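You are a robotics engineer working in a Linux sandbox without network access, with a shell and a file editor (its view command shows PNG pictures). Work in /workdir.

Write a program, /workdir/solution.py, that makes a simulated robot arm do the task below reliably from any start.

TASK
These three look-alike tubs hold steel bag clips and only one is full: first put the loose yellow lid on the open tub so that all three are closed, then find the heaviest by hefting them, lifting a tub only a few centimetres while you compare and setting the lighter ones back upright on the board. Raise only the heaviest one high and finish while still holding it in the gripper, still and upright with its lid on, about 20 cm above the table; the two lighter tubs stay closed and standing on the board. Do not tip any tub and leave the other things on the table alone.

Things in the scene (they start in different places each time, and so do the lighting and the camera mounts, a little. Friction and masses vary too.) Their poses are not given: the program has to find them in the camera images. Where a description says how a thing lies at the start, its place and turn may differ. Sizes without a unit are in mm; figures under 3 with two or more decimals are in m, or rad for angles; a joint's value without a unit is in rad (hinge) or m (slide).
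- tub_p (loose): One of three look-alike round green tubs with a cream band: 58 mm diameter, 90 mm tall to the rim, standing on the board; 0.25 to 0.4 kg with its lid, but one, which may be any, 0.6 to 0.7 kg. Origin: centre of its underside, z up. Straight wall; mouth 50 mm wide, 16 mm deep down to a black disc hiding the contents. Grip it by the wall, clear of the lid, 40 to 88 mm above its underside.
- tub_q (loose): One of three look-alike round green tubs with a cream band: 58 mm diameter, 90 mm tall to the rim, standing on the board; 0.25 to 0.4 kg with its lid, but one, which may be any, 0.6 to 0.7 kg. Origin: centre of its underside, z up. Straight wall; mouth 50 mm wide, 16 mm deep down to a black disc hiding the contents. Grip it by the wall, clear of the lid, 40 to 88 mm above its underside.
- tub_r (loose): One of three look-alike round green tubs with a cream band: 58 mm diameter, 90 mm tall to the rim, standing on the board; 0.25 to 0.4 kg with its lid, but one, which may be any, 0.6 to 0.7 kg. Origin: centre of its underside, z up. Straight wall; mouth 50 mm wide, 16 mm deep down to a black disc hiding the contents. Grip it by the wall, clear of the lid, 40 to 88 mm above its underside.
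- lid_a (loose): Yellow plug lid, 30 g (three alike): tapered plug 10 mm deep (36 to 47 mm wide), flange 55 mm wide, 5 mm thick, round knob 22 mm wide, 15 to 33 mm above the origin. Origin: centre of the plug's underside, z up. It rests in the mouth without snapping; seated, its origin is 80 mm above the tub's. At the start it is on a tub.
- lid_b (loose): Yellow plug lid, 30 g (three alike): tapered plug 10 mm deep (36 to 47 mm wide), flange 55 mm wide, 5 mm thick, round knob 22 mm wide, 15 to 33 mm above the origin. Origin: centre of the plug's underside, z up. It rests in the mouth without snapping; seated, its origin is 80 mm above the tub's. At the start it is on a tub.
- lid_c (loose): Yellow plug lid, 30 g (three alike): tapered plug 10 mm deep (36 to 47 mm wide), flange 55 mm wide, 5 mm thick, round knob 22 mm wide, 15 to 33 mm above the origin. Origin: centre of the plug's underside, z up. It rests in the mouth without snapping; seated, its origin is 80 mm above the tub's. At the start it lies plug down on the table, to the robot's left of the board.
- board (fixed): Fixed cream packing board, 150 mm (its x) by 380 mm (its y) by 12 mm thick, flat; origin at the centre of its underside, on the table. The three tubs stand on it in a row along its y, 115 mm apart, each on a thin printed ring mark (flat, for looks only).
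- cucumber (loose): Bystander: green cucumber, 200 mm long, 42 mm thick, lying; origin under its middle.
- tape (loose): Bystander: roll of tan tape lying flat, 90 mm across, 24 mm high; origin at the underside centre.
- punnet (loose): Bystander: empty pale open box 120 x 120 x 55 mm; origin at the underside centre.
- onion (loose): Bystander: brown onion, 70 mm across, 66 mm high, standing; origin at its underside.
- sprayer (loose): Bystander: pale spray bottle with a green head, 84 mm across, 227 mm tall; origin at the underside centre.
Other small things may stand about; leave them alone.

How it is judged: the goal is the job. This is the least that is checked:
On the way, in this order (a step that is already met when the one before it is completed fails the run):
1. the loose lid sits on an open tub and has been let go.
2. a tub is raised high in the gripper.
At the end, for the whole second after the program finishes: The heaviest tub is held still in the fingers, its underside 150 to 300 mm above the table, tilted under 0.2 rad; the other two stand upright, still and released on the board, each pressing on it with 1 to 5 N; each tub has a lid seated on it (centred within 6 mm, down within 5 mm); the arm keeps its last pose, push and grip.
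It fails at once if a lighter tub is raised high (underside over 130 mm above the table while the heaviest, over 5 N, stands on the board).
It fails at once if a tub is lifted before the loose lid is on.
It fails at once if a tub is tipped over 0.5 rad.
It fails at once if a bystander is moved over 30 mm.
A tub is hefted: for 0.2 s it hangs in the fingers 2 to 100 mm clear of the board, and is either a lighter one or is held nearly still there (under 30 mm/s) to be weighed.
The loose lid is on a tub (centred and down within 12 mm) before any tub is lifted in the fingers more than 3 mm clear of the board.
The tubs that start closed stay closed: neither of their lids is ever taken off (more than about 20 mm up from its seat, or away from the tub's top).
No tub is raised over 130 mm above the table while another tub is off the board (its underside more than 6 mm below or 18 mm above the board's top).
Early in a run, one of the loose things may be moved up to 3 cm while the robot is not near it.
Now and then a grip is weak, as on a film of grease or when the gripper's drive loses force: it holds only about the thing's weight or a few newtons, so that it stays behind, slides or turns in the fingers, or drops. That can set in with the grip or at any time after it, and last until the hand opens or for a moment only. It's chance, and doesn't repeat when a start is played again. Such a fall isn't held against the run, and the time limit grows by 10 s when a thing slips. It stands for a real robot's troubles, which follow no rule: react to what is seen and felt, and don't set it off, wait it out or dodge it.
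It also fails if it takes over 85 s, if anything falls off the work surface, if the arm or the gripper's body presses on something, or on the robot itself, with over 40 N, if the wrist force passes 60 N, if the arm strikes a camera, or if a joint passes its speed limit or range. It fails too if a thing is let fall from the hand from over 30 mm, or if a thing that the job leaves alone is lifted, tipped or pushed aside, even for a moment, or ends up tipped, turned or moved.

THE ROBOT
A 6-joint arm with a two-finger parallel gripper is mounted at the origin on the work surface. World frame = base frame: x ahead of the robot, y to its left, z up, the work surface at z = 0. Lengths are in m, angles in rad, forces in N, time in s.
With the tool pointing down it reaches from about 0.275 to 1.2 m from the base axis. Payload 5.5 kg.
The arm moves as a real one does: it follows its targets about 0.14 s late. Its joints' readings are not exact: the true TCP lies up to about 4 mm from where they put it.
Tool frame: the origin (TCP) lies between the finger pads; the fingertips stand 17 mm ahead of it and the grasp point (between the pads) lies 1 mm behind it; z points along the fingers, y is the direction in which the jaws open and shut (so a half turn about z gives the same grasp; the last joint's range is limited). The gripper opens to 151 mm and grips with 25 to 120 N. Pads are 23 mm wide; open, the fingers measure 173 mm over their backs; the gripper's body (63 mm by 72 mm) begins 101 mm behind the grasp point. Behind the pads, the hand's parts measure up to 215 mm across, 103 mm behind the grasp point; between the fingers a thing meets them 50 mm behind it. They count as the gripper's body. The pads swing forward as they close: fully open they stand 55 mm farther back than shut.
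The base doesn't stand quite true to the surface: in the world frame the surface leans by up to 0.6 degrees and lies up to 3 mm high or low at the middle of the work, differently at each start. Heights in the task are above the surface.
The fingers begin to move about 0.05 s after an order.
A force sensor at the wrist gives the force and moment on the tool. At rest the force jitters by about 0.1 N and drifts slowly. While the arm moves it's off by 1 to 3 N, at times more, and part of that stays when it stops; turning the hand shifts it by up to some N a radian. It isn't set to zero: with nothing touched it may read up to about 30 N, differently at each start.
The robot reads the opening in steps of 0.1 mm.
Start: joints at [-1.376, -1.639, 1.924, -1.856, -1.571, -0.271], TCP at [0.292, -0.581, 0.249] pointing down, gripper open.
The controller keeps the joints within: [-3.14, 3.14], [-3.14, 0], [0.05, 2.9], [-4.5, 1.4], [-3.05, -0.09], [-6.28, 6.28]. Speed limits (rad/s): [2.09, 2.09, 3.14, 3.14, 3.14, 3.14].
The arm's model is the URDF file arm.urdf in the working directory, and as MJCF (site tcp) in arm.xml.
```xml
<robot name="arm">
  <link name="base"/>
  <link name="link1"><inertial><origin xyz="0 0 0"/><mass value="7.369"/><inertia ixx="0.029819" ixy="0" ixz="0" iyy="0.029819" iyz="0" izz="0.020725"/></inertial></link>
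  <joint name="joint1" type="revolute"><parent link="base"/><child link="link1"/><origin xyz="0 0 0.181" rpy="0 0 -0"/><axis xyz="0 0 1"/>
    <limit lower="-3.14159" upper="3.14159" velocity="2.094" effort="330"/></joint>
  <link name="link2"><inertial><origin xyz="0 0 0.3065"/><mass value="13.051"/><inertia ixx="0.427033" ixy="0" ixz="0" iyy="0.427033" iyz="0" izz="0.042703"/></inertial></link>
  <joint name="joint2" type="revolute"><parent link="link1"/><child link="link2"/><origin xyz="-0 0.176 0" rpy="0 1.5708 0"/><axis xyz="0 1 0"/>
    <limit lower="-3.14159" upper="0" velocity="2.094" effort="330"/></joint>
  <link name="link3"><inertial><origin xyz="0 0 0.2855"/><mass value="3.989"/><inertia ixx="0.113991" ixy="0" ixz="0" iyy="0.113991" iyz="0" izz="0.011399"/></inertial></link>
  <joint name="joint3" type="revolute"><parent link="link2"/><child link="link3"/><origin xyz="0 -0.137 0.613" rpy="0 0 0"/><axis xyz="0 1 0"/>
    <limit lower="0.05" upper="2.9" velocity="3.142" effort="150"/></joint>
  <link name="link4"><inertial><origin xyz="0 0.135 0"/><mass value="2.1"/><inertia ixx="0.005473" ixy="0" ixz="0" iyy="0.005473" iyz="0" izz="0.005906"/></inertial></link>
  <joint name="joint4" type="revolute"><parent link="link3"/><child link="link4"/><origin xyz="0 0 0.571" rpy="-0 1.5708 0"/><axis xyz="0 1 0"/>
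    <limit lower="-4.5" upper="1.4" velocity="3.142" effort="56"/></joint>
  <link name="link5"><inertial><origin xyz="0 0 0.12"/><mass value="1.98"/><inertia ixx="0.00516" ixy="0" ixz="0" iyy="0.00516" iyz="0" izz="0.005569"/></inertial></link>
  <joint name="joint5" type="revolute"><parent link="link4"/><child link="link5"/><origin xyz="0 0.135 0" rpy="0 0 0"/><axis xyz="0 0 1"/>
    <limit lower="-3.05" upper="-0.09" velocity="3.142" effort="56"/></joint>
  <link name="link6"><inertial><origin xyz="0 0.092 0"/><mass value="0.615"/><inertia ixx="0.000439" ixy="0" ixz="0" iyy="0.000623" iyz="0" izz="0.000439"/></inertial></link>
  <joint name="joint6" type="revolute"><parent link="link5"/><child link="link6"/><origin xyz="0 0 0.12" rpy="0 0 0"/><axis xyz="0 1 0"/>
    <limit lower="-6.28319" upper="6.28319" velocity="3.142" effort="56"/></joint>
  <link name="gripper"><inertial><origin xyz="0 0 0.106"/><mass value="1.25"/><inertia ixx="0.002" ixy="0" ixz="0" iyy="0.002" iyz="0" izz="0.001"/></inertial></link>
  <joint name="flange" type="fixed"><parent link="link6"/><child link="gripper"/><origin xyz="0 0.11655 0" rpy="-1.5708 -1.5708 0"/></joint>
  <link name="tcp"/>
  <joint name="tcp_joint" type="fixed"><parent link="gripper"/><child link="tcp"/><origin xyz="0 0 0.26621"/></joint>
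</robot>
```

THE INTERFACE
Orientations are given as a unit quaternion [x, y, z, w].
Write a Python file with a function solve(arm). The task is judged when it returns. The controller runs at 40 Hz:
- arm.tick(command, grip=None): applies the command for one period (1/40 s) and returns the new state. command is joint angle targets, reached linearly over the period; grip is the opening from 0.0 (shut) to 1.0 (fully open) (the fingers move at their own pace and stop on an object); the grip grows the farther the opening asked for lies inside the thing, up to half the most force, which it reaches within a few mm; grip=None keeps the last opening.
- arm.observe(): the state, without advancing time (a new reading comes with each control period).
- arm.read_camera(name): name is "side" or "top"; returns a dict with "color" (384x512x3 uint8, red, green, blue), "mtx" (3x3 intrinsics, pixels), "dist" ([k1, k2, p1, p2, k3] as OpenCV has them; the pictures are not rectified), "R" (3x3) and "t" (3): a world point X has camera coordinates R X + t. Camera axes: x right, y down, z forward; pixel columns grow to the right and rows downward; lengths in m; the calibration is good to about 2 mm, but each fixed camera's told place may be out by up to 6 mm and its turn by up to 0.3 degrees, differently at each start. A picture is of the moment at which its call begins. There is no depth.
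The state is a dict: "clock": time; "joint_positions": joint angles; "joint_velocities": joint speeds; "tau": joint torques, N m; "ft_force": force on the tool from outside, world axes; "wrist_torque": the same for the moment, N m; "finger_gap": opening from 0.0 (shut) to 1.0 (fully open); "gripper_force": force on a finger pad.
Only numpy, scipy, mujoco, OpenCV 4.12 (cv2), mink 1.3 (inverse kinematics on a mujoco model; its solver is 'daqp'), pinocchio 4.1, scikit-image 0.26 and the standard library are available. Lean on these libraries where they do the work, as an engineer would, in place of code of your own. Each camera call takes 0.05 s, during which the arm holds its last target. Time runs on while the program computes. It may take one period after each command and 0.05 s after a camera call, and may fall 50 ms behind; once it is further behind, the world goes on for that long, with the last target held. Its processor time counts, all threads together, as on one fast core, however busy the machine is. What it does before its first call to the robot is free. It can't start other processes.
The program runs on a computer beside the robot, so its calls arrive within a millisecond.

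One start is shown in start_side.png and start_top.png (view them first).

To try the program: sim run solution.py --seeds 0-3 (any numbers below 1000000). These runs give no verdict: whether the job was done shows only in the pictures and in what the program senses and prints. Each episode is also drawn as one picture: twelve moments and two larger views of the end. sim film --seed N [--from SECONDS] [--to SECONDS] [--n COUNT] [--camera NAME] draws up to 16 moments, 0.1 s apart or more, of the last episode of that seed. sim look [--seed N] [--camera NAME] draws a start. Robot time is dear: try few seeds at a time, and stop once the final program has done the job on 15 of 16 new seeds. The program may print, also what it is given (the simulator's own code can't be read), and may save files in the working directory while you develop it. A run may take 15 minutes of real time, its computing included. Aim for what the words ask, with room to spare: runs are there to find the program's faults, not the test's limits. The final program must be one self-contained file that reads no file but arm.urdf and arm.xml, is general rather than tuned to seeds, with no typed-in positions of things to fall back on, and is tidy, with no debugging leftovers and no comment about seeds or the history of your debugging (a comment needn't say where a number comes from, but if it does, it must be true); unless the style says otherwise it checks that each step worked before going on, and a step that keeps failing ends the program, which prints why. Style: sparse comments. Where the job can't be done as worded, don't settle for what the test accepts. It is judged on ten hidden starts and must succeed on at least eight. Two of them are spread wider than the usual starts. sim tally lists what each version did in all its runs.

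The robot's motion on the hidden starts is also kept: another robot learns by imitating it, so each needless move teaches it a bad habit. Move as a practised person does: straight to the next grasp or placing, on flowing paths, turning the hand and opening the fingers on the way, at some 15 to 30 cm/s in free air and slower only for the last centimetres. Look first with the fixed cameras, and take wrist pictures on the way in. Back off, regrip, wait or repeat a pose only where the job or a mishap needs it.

View /workdir/start_side.png

View /workdir/start_top.png

```bash
cd /workdir; ls -la; cat arm.xml; sim --help; nproc
```

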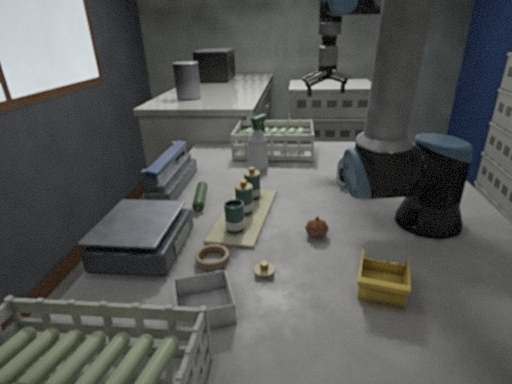

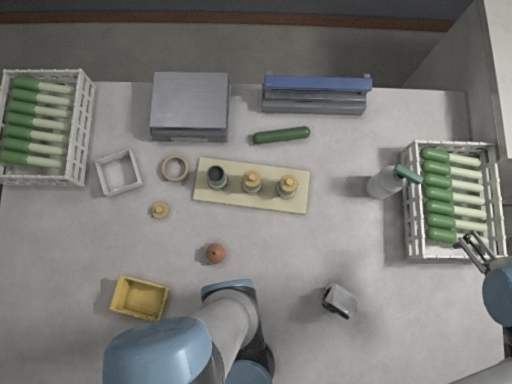

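```text
total 552
drwxr-xr-x  3 agent agent   4096 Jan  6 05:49 .
drwxr-xr-x 23 root  root    4096 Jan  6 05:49 ..
-rw-r--r--  1 agent agent   2863 Jan  1  1970 arm.urdf
-rw-r--r--  1 agent agent   1917 Jan  1  1970 arm.xml
drwxr-xr-x  2 agent agent   4096 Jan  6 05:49 pics
-rw-r--r--  1 agent agent 290942 Jan  1  1970 start_side.png
-rw-r--r--  1 agent agent 248073 Jan  1  1970 start_top.png
<mujoco model="arm">
  <compiler angle="radian" eulerseq="XYZ"/>
  <worldbody>
    <body name="link1" pos="0 0 0.181" euler="0 0 -0">
      <joint name="joint1" axis="0 0 1" range="-3.14159 3.14159" armature="7.42"/>
      <inertial pos="0 0 0" mass="7.369" fullinertia="0.029819 0.029819 0.020725 0 0 0"/>
      <body name="link2" pos="-0 0.176 0" euler="0 1.5708 0">
        <joint name="joint2" axis="0 1 0" range="-3.14159 0" armature="7.43"/>
        <inertial pos="0 0 0.3065" mass="13.051" fullinertia="0.427033 0.427033 0.042703 0 0 0"/>
        <body name="link3" pos="0 -0.137 0.613" euler="0 0 0">
          <joint name="joint3" axis="0 1 0" range="0.05 2.9" armature="2.79"/>
          <inertial pos="0 0 0.2855" mass="3.989" fullinertia="0.113991 0.113991 0.011399 0 0 0"/>
          <body name="link4" pos="0 0 0.571" euler="-0 1.5708 0">
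            <joint name="joint4" axis="0 1 0" range="-4.5 1.4" armature="0.85"/>
            <inertial pos="0 0.135 0" mass="2.1" fullinertia="0.005473 0.005473 0.005906 0 0 0"/>
            <body name="link5" pos="0 0.135 0" euler="0 0 0">
              <joint name="joint5" axis="0 0 1" range="-3.05 -0.09" armature="0.842"/>
              <inertial pos="0 0 0.12" mass="1.98" fullinertia="0.00516 0.00516 0.005569 0 0 0"/>
              <body name="link6" pos="0 0 0.12" euler="0 0 0">
                <joint name="joint6" axis="0 1 0" range="-6.28319 6.28319" armature="0.833"/>
                <inertial pos="0 0.092 0" mass="0.615" fullinertia="0.000439 0.000623 0.000439 0 0 0"/>
                <body name="gripper" pos="0 0.11655 0" euler="-1.5708 -1.5708 0">
                  <inertial pos="0 0 0.106" mass="1.25" diaginertia="0.002 0.002 0.001"/>
                  <site name="tcp" pos="0 0 0.26621"/>
                </body>
              </body>
            </body>
          </body>
        </body>
      </body>
    </body>
  </worldbody>
</mujoco>usage: sim [-h] {run,look,film,tally} ...

positional arguments:
  {run,look,film,tally}

options:
  -h, --help            show this help message and exit
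4
```

```bash
cd /workdir; sim run --help; sim look --help; sim film --help; sim tally; ls pics; python -c "import matplotlib; print(matplotlib.__version__)"; python -V; sim look --seed 1
```

```text
usage: sim run [-h] [--seeds SEEDS] [--film] program

positional arguments:
  program

options:
  -h, --help     show this help message and exit
  --seeds SEEDS
  --film
usage: sim look [-h] [--seed SEED] [--camera CAMERA]

options:
  -h, --help       show this help message and exit
  --seed SEED
  --camera CAMERA
usage: sim film [-h] [--seed SEED] [--from START] [--to STOP] [--n N]
                [--camera CAMERA]

options:
  -h, --help       show this help message and exit
  --seed SEED
  --from START
  --to STOP
  --n N
  --camera CAMERA
no runs yet
Python 3.13.15
picture: /workdir/pics/look_1.png
Traceback (most recent call last):
  File "<string>", line 1, in <module>
    import matplotlib; print(matplotlib.__version__)
    ^^^^^^^^^^^^^^^^^
ModuleNotFoundError: No module named 'matplotlib'
```

View /workdir/pics/look_1.png

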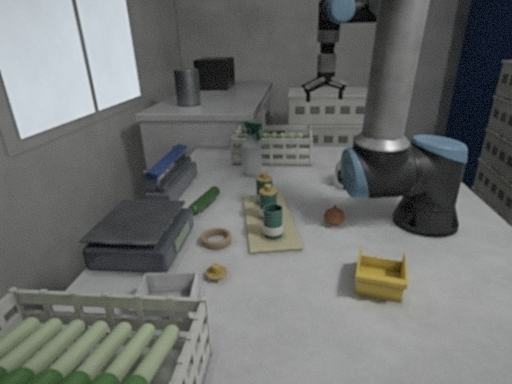

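```bash
cd /workdir; mkdir -p data; cat > cap.py <<'E'
import numpy as np, pickle, os, glob
def solve(arm):
    s=arm.observe()
    d={'s':s,'top':[],'side':[]}
    for i in range(4):
        for c in ('top','side'): d[c].append(arm.read_camera(c))
    import hashlib,time
    n=hashlib.md5(np.asarray(d['top'][0]['t']).tobytes()).hexdigest()[:6]
    pickle.dump(d,open(f'/workdir/data/{n}.pkl','wb'))
    print(n,s)
    for c in ('top','side'):
        r=d[c][0]; print(c,{k:np.round(v,4).tolist() for k,v in r.items() if k!='color'}, -np.array(r['R']).T@r['t'])
E
time sim run cap.py --seeds 0-7; ls data pics
```

```text
seed 0: ran (1.7 s)
  peaks (forces smoothed over 0.04 s; joint_speed as a share of its limit): {'wrist_N': 0.05, 'joint_speed': 0.0}
  printed:
    4037e1 {'clock': 0.0, 'joint_positions': array([-1.37600455, -1.63870239,  1.92420892, -1.85629842, -1.57079946,
           -0.27101222]), 'joint_velocities': array([ 0.00115388, -0.00097925, -0.00288405, -0.00078898, -0.002224  ,
           -0.00018566]), 'tau': array([-2.05077884e-01, -3.95042011e+01, -4.72931067e+01, -4.55200315e+00,
           -5.52700671e-04,  5.44822602e-03]), 'ft_force': array([  3.10574839,   6.0054727 , -10.06147722]), 'wrist_torque': array([ 0.18600111, -0.01109997,  0.05195547]), 'gripper_force': 0.0, 'finger_gap': 0.9998938992042441}
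    top {'mtx': [[369.845, 0.0, 252.9131], [0.0, 369.845, 194.8418], [0.0, 0.0, 1.0]], 'dist': [-0.0683, 0.0, 0.0, 0.0, 0.0], 'R': [[-0.0258, -0.9996, -0.0078], [-0.9785, 0.0269, -0.2043], [0.2044, 0.0023, -0.9789]], 't': [0.0011, 0.529, 1.1179]} [ 0.28913922 -0.01574125  1.20240134]
    side {'mtx': [[359.4119, 0.0, 258.4534], [0.0, 359.4119, 194.8167], [0.0, 0.0, 1.0]], 'dist': [0.0191, 0.0, 0.0, 0.0, 0.0], 'R': [[-0.9922, -0.1234, 0.0179], [-0.0656, 0.3944, -0.9166], [0.1061, -0.9106, -0.3995]], 't': [0.518, 0.1129, 1.1146]} [0.4031355  1.0343562  0.53948255]
seed 1: ran (1.7 s)
  peaks (forces smoothed over 0.04 s; joint_speed as a share of its limit): {'wrist_N': 0.04, 'joint_speed': 0.0}
  printed:
    5899ee {'clock': 0.0, 'joint_positions': array([-1.375999  , -1.63869716,  1.924201  , -1.85630406, -1.57079787,
           -0.27099724]), 'joint_velocities': array([-0.00050824,  0.00056895, -0.00310806,  0.00043937,  0.00306116,
            0.00250387]), 'tau': array([ 3.15369196e-01, -3.98905078e+01, -4.72155974e+01, -4.53638221e+00,
            4.30153125e-02,  1.26114314e-02]), 'ft_force': array([ 0.9043222 , -5.69936494, -2.59379112]), 'wrist_torque': array([0.02426572, 0.01031687, 0.00228565]), 'gripper_force': 0.0, 'finger_gap': 0.9998938992042441}
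    top {'mtx': [[369.845, 0.0, 252.9131], [0.0, 369.845, 194.8418], [0.0, 0.0, 1.0]], 'dist': [-0.0683, 0.0, 0.0, 0.0, 0.0], 'R': [[-0.0405, -0.9991, -0.0086], [-0.9781, 0.0414, -0.2042], [0.2044, 0.0002, -0.9789]], 't': [0.0241, 0.5249, 1.1393]} [0.28154612 0.0021937  1.22265775]
    side {'mtx': [[359.4119, 0.0, 258.4534], [0.0, 359.4119, 194.8167], [0.0, 0.0, 1.0]], 'dist': [0.0191, 0.0, 0.0, 0.0, 0.0], 'R': [[-0.9947, -0.1025, -0.0121], [-0.0303, 0.402, -0.9152], [0.0986, -0.9099, -0.4029]], 't': [0.5193, 0.0888, 1.1369]} [0.40712853 1.0519709  0.54564102]
seed 2: ran (1.7 s)
  peaks (forces smoothed over 0.04 s; joint_speed as a share of its limit): {'wrist_N': 0.03, 'joint_speed': 0.0}
  printed:
    5747b3 {'clock': 0.0, 'joint_positions': array([-1.37599127, -1.638697  ,  1.92420463, -1.85629884, -1.57080401,
           -0.2709929 ]), 'joint_velocities': array([-0.00085675, -0.00121173,  0.00196174,  0.00058   ,  0.00197727,
           -0.00225282]), 'tau': array([-3.27915110e-01, -3.94535367e+01, -4.73067048e+01, -4.55562869e+00,
           -6.10275780e-03, -9.56138394e-03]), 'ft_force': array([-0.23188492, -2.19304751, -8.62761443]), 'wrist_torque': array([ 0.06515439, -0.1236863 ,  0.03130242]), 'gripper_force': 0.0, 'finger_gap': 0.9998938992042441}
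    top {'mtx': [[369.845, 0.0, 252.9131], [0.0, 369.845, 194.8418], [0.0, 0.0, 1.0]], 'dist': [-0.0683, 0.0, 0.0, 0.0, 0.0], 'R': [[-0.1066, -0.9943, -0.0047], [-0.9719, 0.1052, -0.2104], [0.2097, -0.0178, -0.9776]], 't': [0.0456, 0.5295, 1.1391]} [0.28069888 0.00997567 1.22521578]
    side {'mtx': [[359.4119, 0.0, 258.4534], [0.0, 359.4119, 194.8167], [0.0, 0.0, 1.0]], 'dist': [0.0191, 0.0, 0.0, 0.0, 0.0], 'R': [[-0.9914, -0.1305, 0.0011], [-0.0556, 0.4151, -0.9081], [0.1181, -0.9004, -0.4188]], 't': [0.5311, 0.1065, 1.1402]} [0.39788449 1.05164707 0.57370752]
seed 3: ran (1.7 s)
  peaks (forces smoothed over 0.04 s; joint_speed as a share of its limit): {'wrist_N': 0.04, 'joint_speed': 0.0}
  printed:
    38796b {'clock': 0.0, 'joint_positions': array([-1.37599681, -1.638698  ,  1.92419889, -1.85629939, -1.57079019,
           -0.27100018]), 'joint_velocities': array([-0.00130743,  0.00171013,  0.00022029,  0.00127398,  0.00033554,
           -0.00161076]), 'tau': array([-4.35834260e-01, -3.99354044e+01, -4.72242284e+01, -4.52287665e+00,
           -2.24846781e-02, -2.00156850e-03]), 'ft_force': array([ 2.82676417, -0.02283297,  0.24158679]), 'wrist_torque': array([-0.01091477, -0.03531314,  0.02910418]), 'gripper_force': 0.0, 'finger_gap': 0.9998938992042441}
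    top {'mtx': [[369.845, 0.0, 252.9131], [0.0, 369.845, 194.8418], [0.0, 0.0, 1.0]], 'dist': [-0.0683, 0.0, 0.0, 0.0, 0.0], 'R': [[0.0231, -0.9997, -0.0088], [-0.9819, -0.0211, -0.1882], [0.1879, 0.013, -0.9821]], 't': [0.0023, 0.5086, 1.1473]} [ 0.28372949 -0.0018444   1.22243641]
    side {'mtx': [[359.4119, 0.0, 258.4534], [0.0, 359.4119, 194.8167], [0.0, 0.0, 1.0]], 'dist': [0.0191, 0.0, 0.0, 0.0, 0.0], 'R': [[-0.9928, -0.1195, -0.0013], [-0.0432, 0.3692, -0.9283], [0.1114, -0.9216, -0.3717]], 't': [0.5019, 0.1181, 1.132]} [0.37731857 1.05966906 0.53107646]
seed 4: ran (1.7 s)
  peaks (forces smoothed over 0.04 s; joint_speed as a share of its limit): {'wrist_N': 0.03, 'joint_speed': 0.0}
  printed:
    d32ed1 {'clock': 0.0, 'joint_positions': array([-1.37599753, -1.63869696,  1.9242031 , -1.85629502, -1.57079653,
           -0.27100056]), 'joint_velocities': array([-0.00104004,  0.00078035, -0.00144023, -0.00122822, -0.00216533,
            0.00054452]), 'tau': array([ 2.81036996e-01, -4.00519102e+01, -4.72010612e+01, -4.52780660e+00,
            1.05023030e-02, -7.45725771e-03]), 'ft_force': array([-7.02217508, -0.57688933, -2.13009849]), 'wrist_torque': array([-0.02749919,  0.18904774,  0.0572647 ]), 'gripper_force': 0.0, 'finger_gap': 0.9998938992042441}
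    top {'mtx': [[369.845, 0.0, 252.9131], [0.0, 369.845, 194.8418], [0.0, 0.0, 1.0]], 'dist': [-0.0683, 0.0, 0.0, 0.0, 0.0], 'R': [[0.0885, -0.9961, 0.005], [-0.9742, -0.0876, -0.2079], [0.2075, 0.0135, -0.9781]], 't': [-0.0402, 0.5271, 1.1438]} [ 0.27969079 -0.00941466  1.22860987]
    side {'mtx': [[359.4119, 0.0, 258.4534], [0.0, 359.4119, 194.8167], [0.0, 0.0, 1.0]], 'dist': [0.0191, 0.0, 0.0, 0.0, 0.0], 'R': [[-0.9965, -0.0824, 0.0121], [-0.0449, 0.4082, -0.9118], [0.0702, -0.9092, -0.4105]], 't': [0.4978, 0.1125, 1.1334]} [0.42154732 1.02552036 0.56171447]
seed 5: ran (1.7 s)
  peaks (forces smoothed over 0.04 s; joint_speed as a share of its limit): {'wrist_N': 0.03, 'joint_speed': 0.0}
  printed:
    acd191 {'clock': 0.0, 'joint_positions': array([-1.37599645, -1.63870297,  1.92420147, -1.85630806, -1.57079566,
           -0.27100771]), 'joint_velocities': array([ 1.01349740e-03,  3.06616682e-03, -1.09637567e-03, -2.86717420e-03,
            1.27412299e-03,  7.43482049e-07]), 'tau': array([-3.31936275e-01, -3.93216271e+01, -4.73558423e+01, -4.55025784e+00,
           -1.68863193e-02,  6.34105769e-03]), 'ft_force': array([ 1.38931701, -7.06911937, -1.37678068]), 'wrist_torque': array([-0.49596365, -0.06320504, -0.18741527]), 'gripper_force': 0.0, 'finger_gap': 0.9998938992042441}
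    top {'mtx': [[369.845, 0.0, 252.9131], [0.0, 369.845, 194.8418], [0.0, 0.0, 1.0]], 'dist': [-0.0683, 0.0, 0.0, 0.0, 0.0], 'R': [[-0.1091, -0.994, -0.0114], [-0.9736, 0.1091, -0.2005], [0.2005, -0.0108, -0.9796]], 't': [0.0474, 0.5167, 1.13]} [0.28160286 0.00295711 1.21112172]
    side {'mtx': [[359.4119, 0.0, 258.4534], [0.0, 359.4119, 194.8167], [0.0, 0.0, 1.0]], 'dist': [0.0191, 0.0, 0.0, 0.0, 0.0], 'R': [[-0.9935, -0.111, -0.0259], [-0.0203, 0.3964, -0.9179], [0.1121, -0.9113, -0.3961]], 't': [0.5135, 0.1073, 1.1293]} [0.38574012 1.04359465 0.55903473]
seed 6: ran (1.7 s)
  peaks (forces smoothed over 0.04 s; joint_speed as a share of its limit): {'wrist_N': 0.03, 'joint_speed': 0.0}
  printed:
    d9b12f {'clock': 0.0, 'joint_positions': array([-1.37600518, -1.63870388,  1.92420131, -1.85630209, -1.57080583,
           -0.27099352]), 'joint_velocities': array([-1.61591539e-03,  2.40100825e-03,  3.85844926e-05, -1.42276552e-03,
           -1.49553640e-03,  1.14980395e-03]), 'tau': array([ 1.76225348e-01, -3.97471630e+01, -4.72558325e+01, -4.52647015e+00,
            3.76259412e-02,  6.22129272e-03]), 'ft_force': array([-3.1498052 ,  7.98028717,  0.89134584]), 'wrist_torque': array([ 0.24351066,  0.11542065, -0.25041141]), 'gripper_force': 0.0, 'finger_gap': 0.9998938992042441}
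    top {'mtx': [[369.845, 0.0, 252.9131], [0.0, 369.845, 194.8418], [0.0, 0.0, 1.0]], 'dist': [-0.0683, 0.0, 0.0, 0.0, 0.0], 'R': [[0.0126, -0.9999, 0.0019], [-0.9832, -0.0127, -0.1819], [0.1819, 0.0005, -0.9833]], 't': [-0.021, 0.5332, 1.1401]} [ 0.31721466 -0.01474661  1.21810279]
    side {'mtx': [[359.4119, 0.0, 258.4534], [0.0, 359.4119, 194.8167], [0.0, 0.0, 1.0]], 'dist': [0.0191, 0.0, 0.0, 0.0, 0.0], 'R': [[-0.994, -0.1056, 0.0291], [-0.0674, 0.3793, -0.9228], [0.0864, -0.9192, -0.3841]], 't': [0.4982, 0.141, 1.129]} [0.40709814 1.03695273 0.54927491]
seed 7: ran (1.7 s)
  peaks (forces smoothed over 0.04 s; joint_speed as a share of its limit): {'wrist_N': 0.04, 'joint_speed': 0.0}
  printed:
    3d7bf5 {'clock': 0.0, 'joint_positions': array([-1.3760029 , -1.63869677,  1.92420007, -1.8563103 , -1.57079654,
           -0.27100569]), 'joint_velocities': array([-1.36522588e-03,  1.10999673e-04,  1.37648831e-04,  2.68091166e-05,
            2.23744066e-03, -1.67107492e-03]), 'tau': array([-4.70097997e-01, -3.93991644e+01, -4.73281335e+01, -4.52618448e+00,
           -2.62475071e-02, -1.90601105e-02]), 'ft_force': array([ 1.67490629, -5.60682896,  0.62516086]), 'wrist_torque': array([-0.12164352, -0.04973083, -0.070079  ]), 'gripper_force': 0.0, 'finger_gap': 0.9998938992042441}
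    top {'mtx': [[369.845, 0.0, 252.9131], [0.0, 369.845, 194.8418], [0.0, 0.0, 1.0]], 'dist': [-0.0683, 0.0, 0.0, 0.0, 0.0], 'R': [[0.1095, -0.994, -0.0005], [-0.969, -0.1066, -0.223], [0.2216, 0.0249, -0.9748]], 't': [-0.0457, 0.5212, 1.1169]} [ 0.2625769  -0.01768815  1.20496807]
    side {'mtx': [[359.4119, 0.0, 258.4534], [0.0, 359.4119, 194.8167], [0.0, 0.0, 1.0]], 'dist': [0.0191, 0.0, 0.0, 0.0, 0.0], 'R': [[-0.9937, -0.1072, -0.0319], [-0.0173, 0.4289, -0.9032], [0.1105, -0.897, -0.4281]], 't': [0.5077, 0.0718, 1.1204]} [0.38199898 1.02856536 0.56061679]
8 run
data:
38796b.pkl
3d7bf5.pkl
4037e1.pkl
5747b3.pkl
5899ee.pkl
acd191.pkl
d32ed1.pkl
d9b12f.pkl

pics:
look_1.png

real	0m13.742s
user	0m0.029s
sys	0m0.005s
```

```bash
cd /workdir; cat > view.py <<'E'
import pickle,cv2,numpy as np
N='4037e1 5899ee 5747b3 38796b d32ed1 acd191 d9b12f 3d7bf5'.split()
D=[pickle.load(open(f'data/{n}.pkl','rb')) for n in N]
if __name__=='__main__':
  for c,(x0,x1,y0,y1) in (('top',(110,360,120,270)),('side',(150,370,140,310))):
    ims=[cv2.resize(d[c][0]['color'][y0:y1,x0:x1,::-1],None,fx=3,fy=3,interpolation=cv2.INTER_CUBIC) for d in D]
    cv2.imwrite(f'pics/{c}.png',np.vstack([np.hstack(ims[i:i+2]) for i in range(0,8,2)]))
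  a=np.array([r['color'] for r in D[0]['top']],float); print(a.std(0,ddof=1).mean((0,1)))
E
python view.py
```

View /workdir/pics/top.png

View /workdir/pics/side.png

```text
[1.32677822 1.32834012 1.32642292]
```

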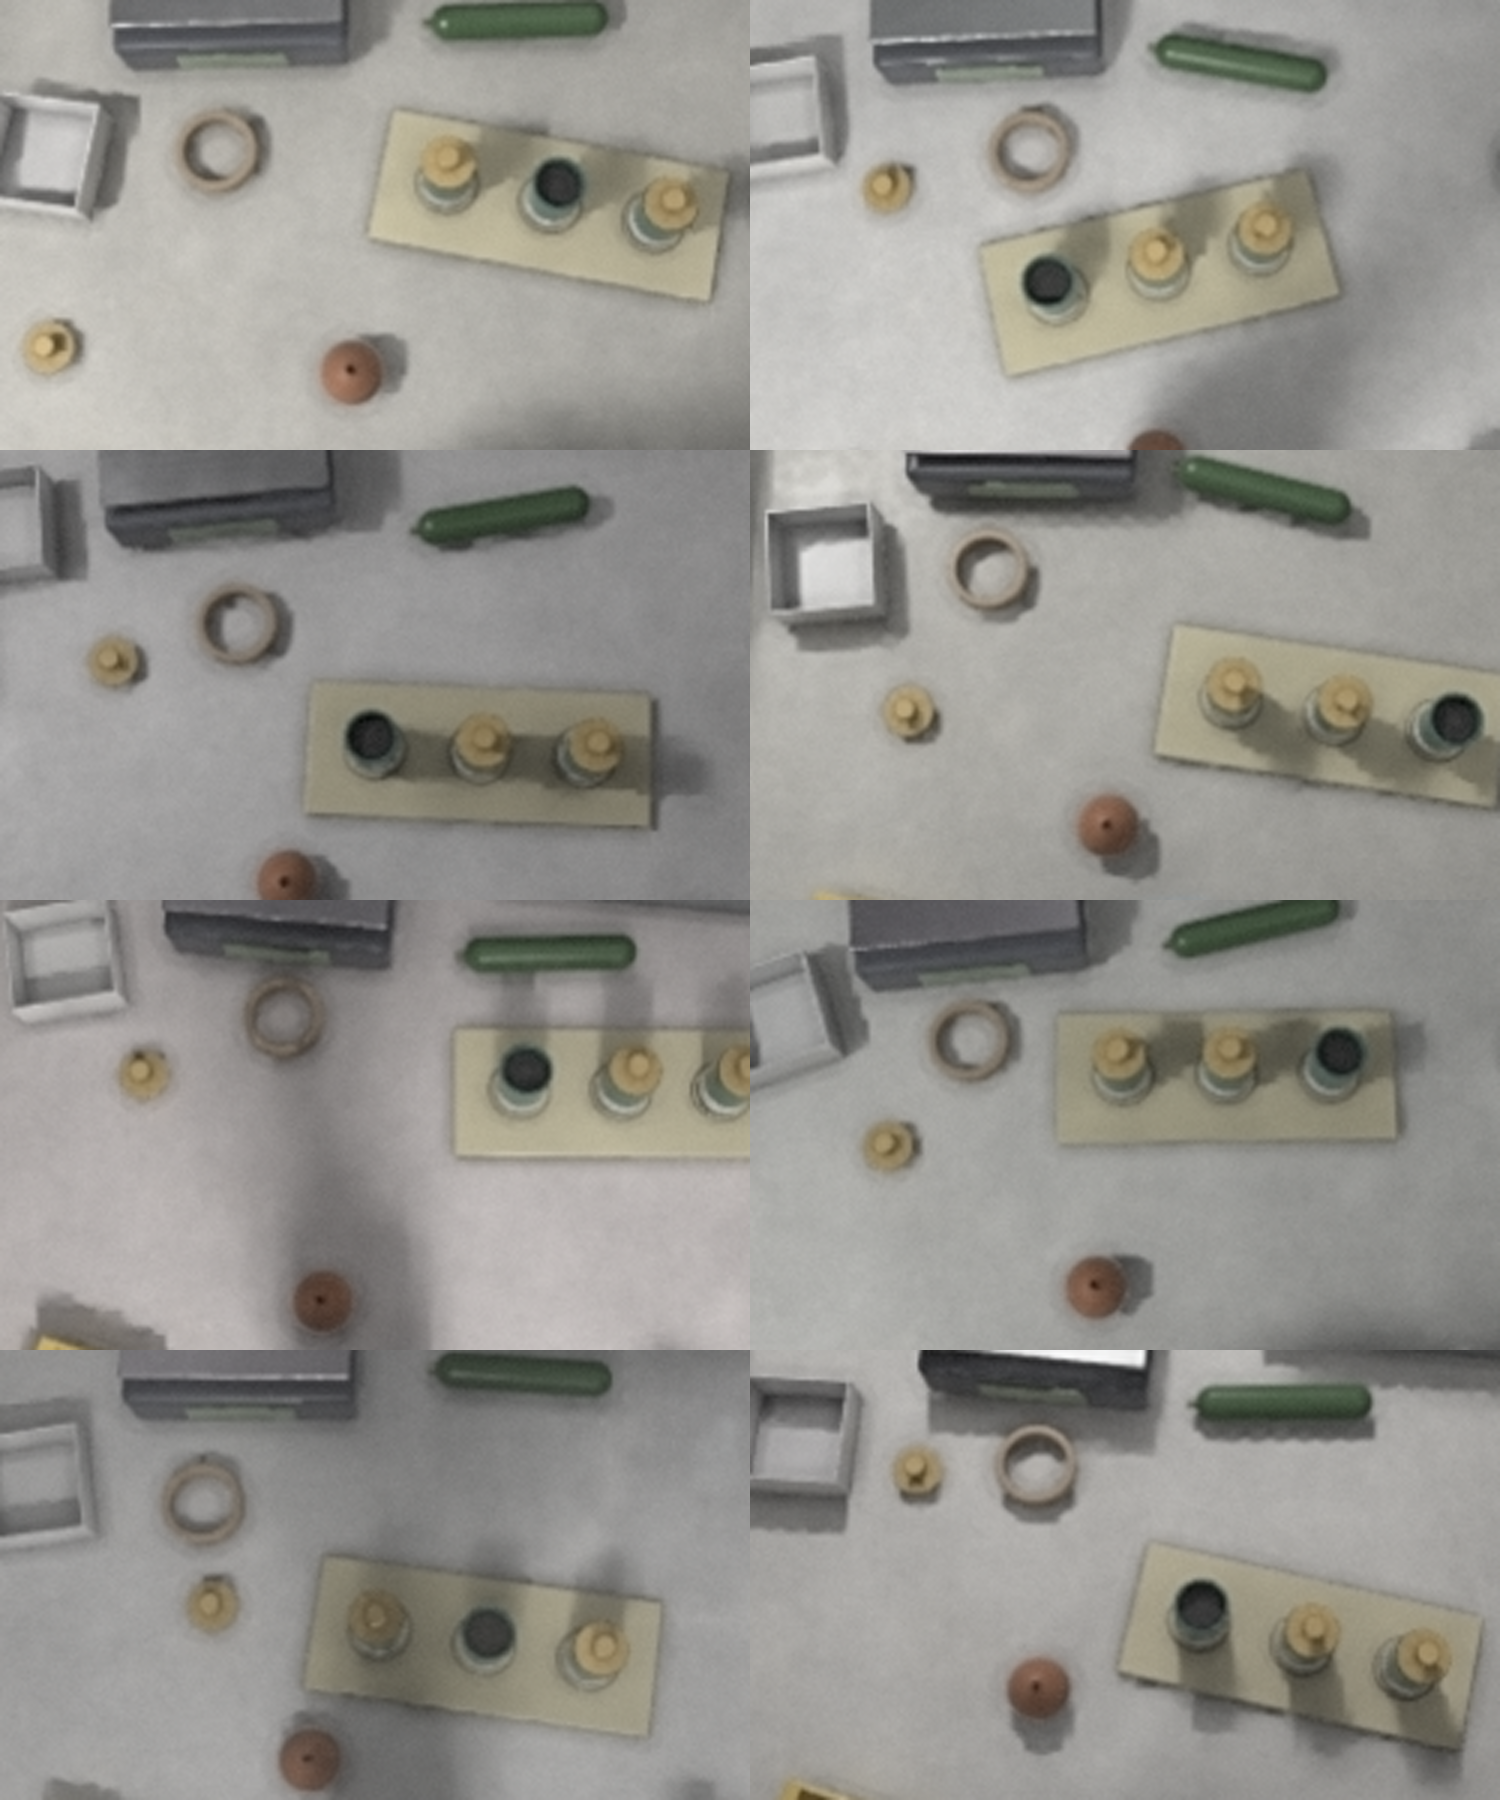

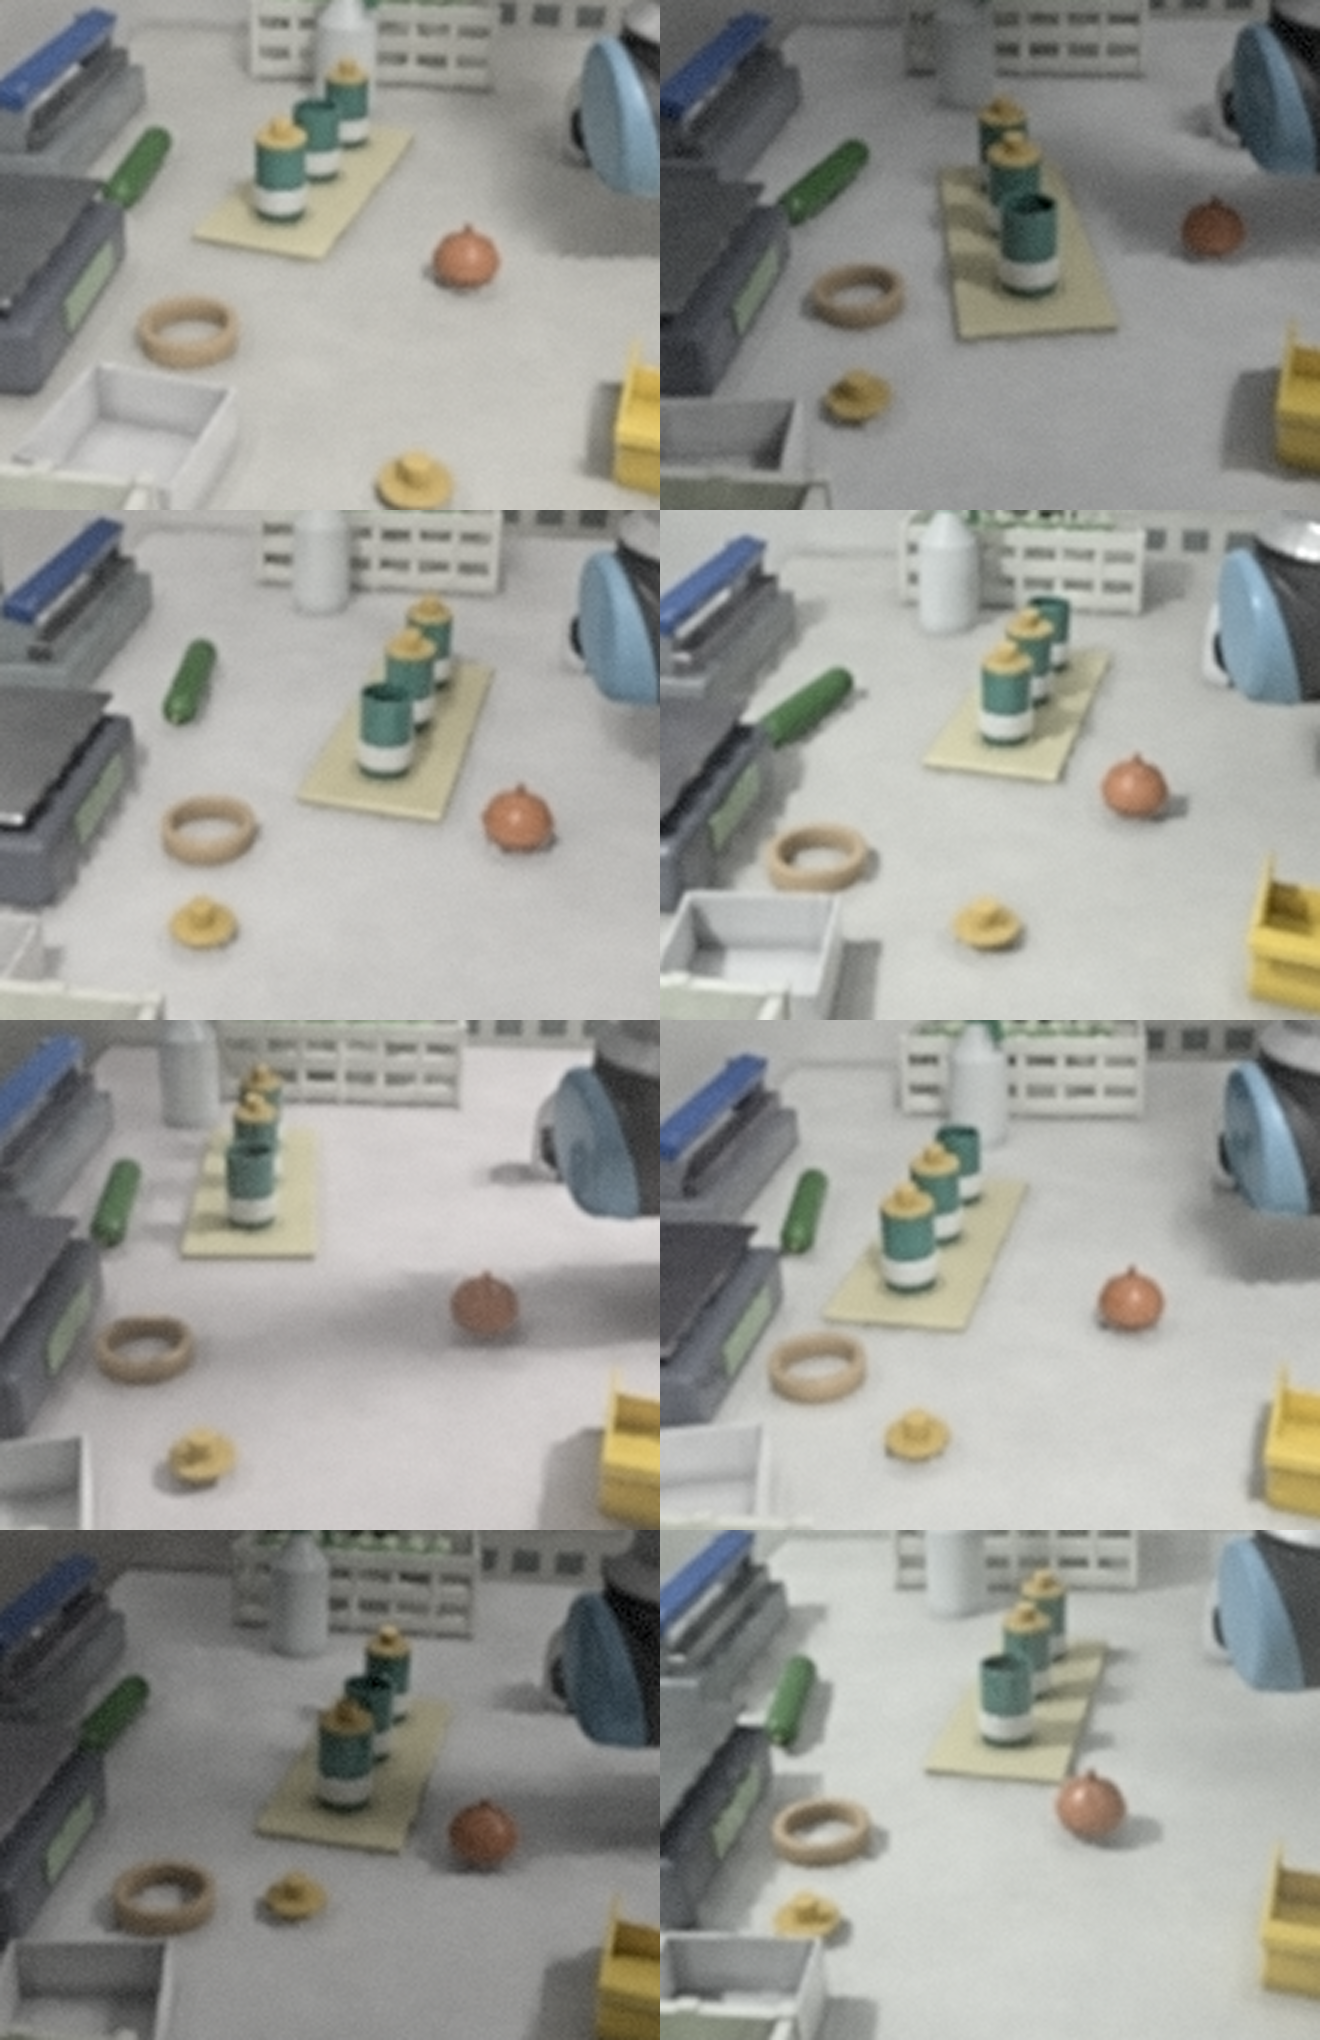

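```bash
cd /workdir; cat > v2.py <<'E'
from view import *
def feats(c):
    f=c.astype(np.float32)+4
    l=np.log(f)
    a=l[...,0]-l[...,1]; b=l[...,1]-l[...,2]
    return a,b
rows=[]
for i in (0,2,4,6):
    r=[]
    for c,(x0,x1,y0,y1) in (('top',(120,340,140,250)),('side',(190,300,160,290))):
        a,b=feats(D[i][c][0]['color'])
        for m in (a*400+128,b*300+50):
            r.append(cv2.resize(np.clip(m[y0:y1,x0:x1],0,255).astype(np.uint8),None,fx=330/(y1-y0),fy=330/(y1-y0),interpolation=cv2.INTER_NEAREST))
    rows.append(np.hstack(r))
cv2.imwrite('pics/f.png',np.vstack(rows))
cv2.imwrite('pics/g.png',np.vstack([np.hstack([D[i+j]['top'][0]['color'][...,::-1] for j in range(4)]) for i in (0,4)]+[np.hstack([D[i+j]['side'][0]['color'][...,::-1] for j in range(4)]) for i in (0,4)]))
E
python v2.py
```

View /workdir/pics/f.png

View /workdir/pics/g.png

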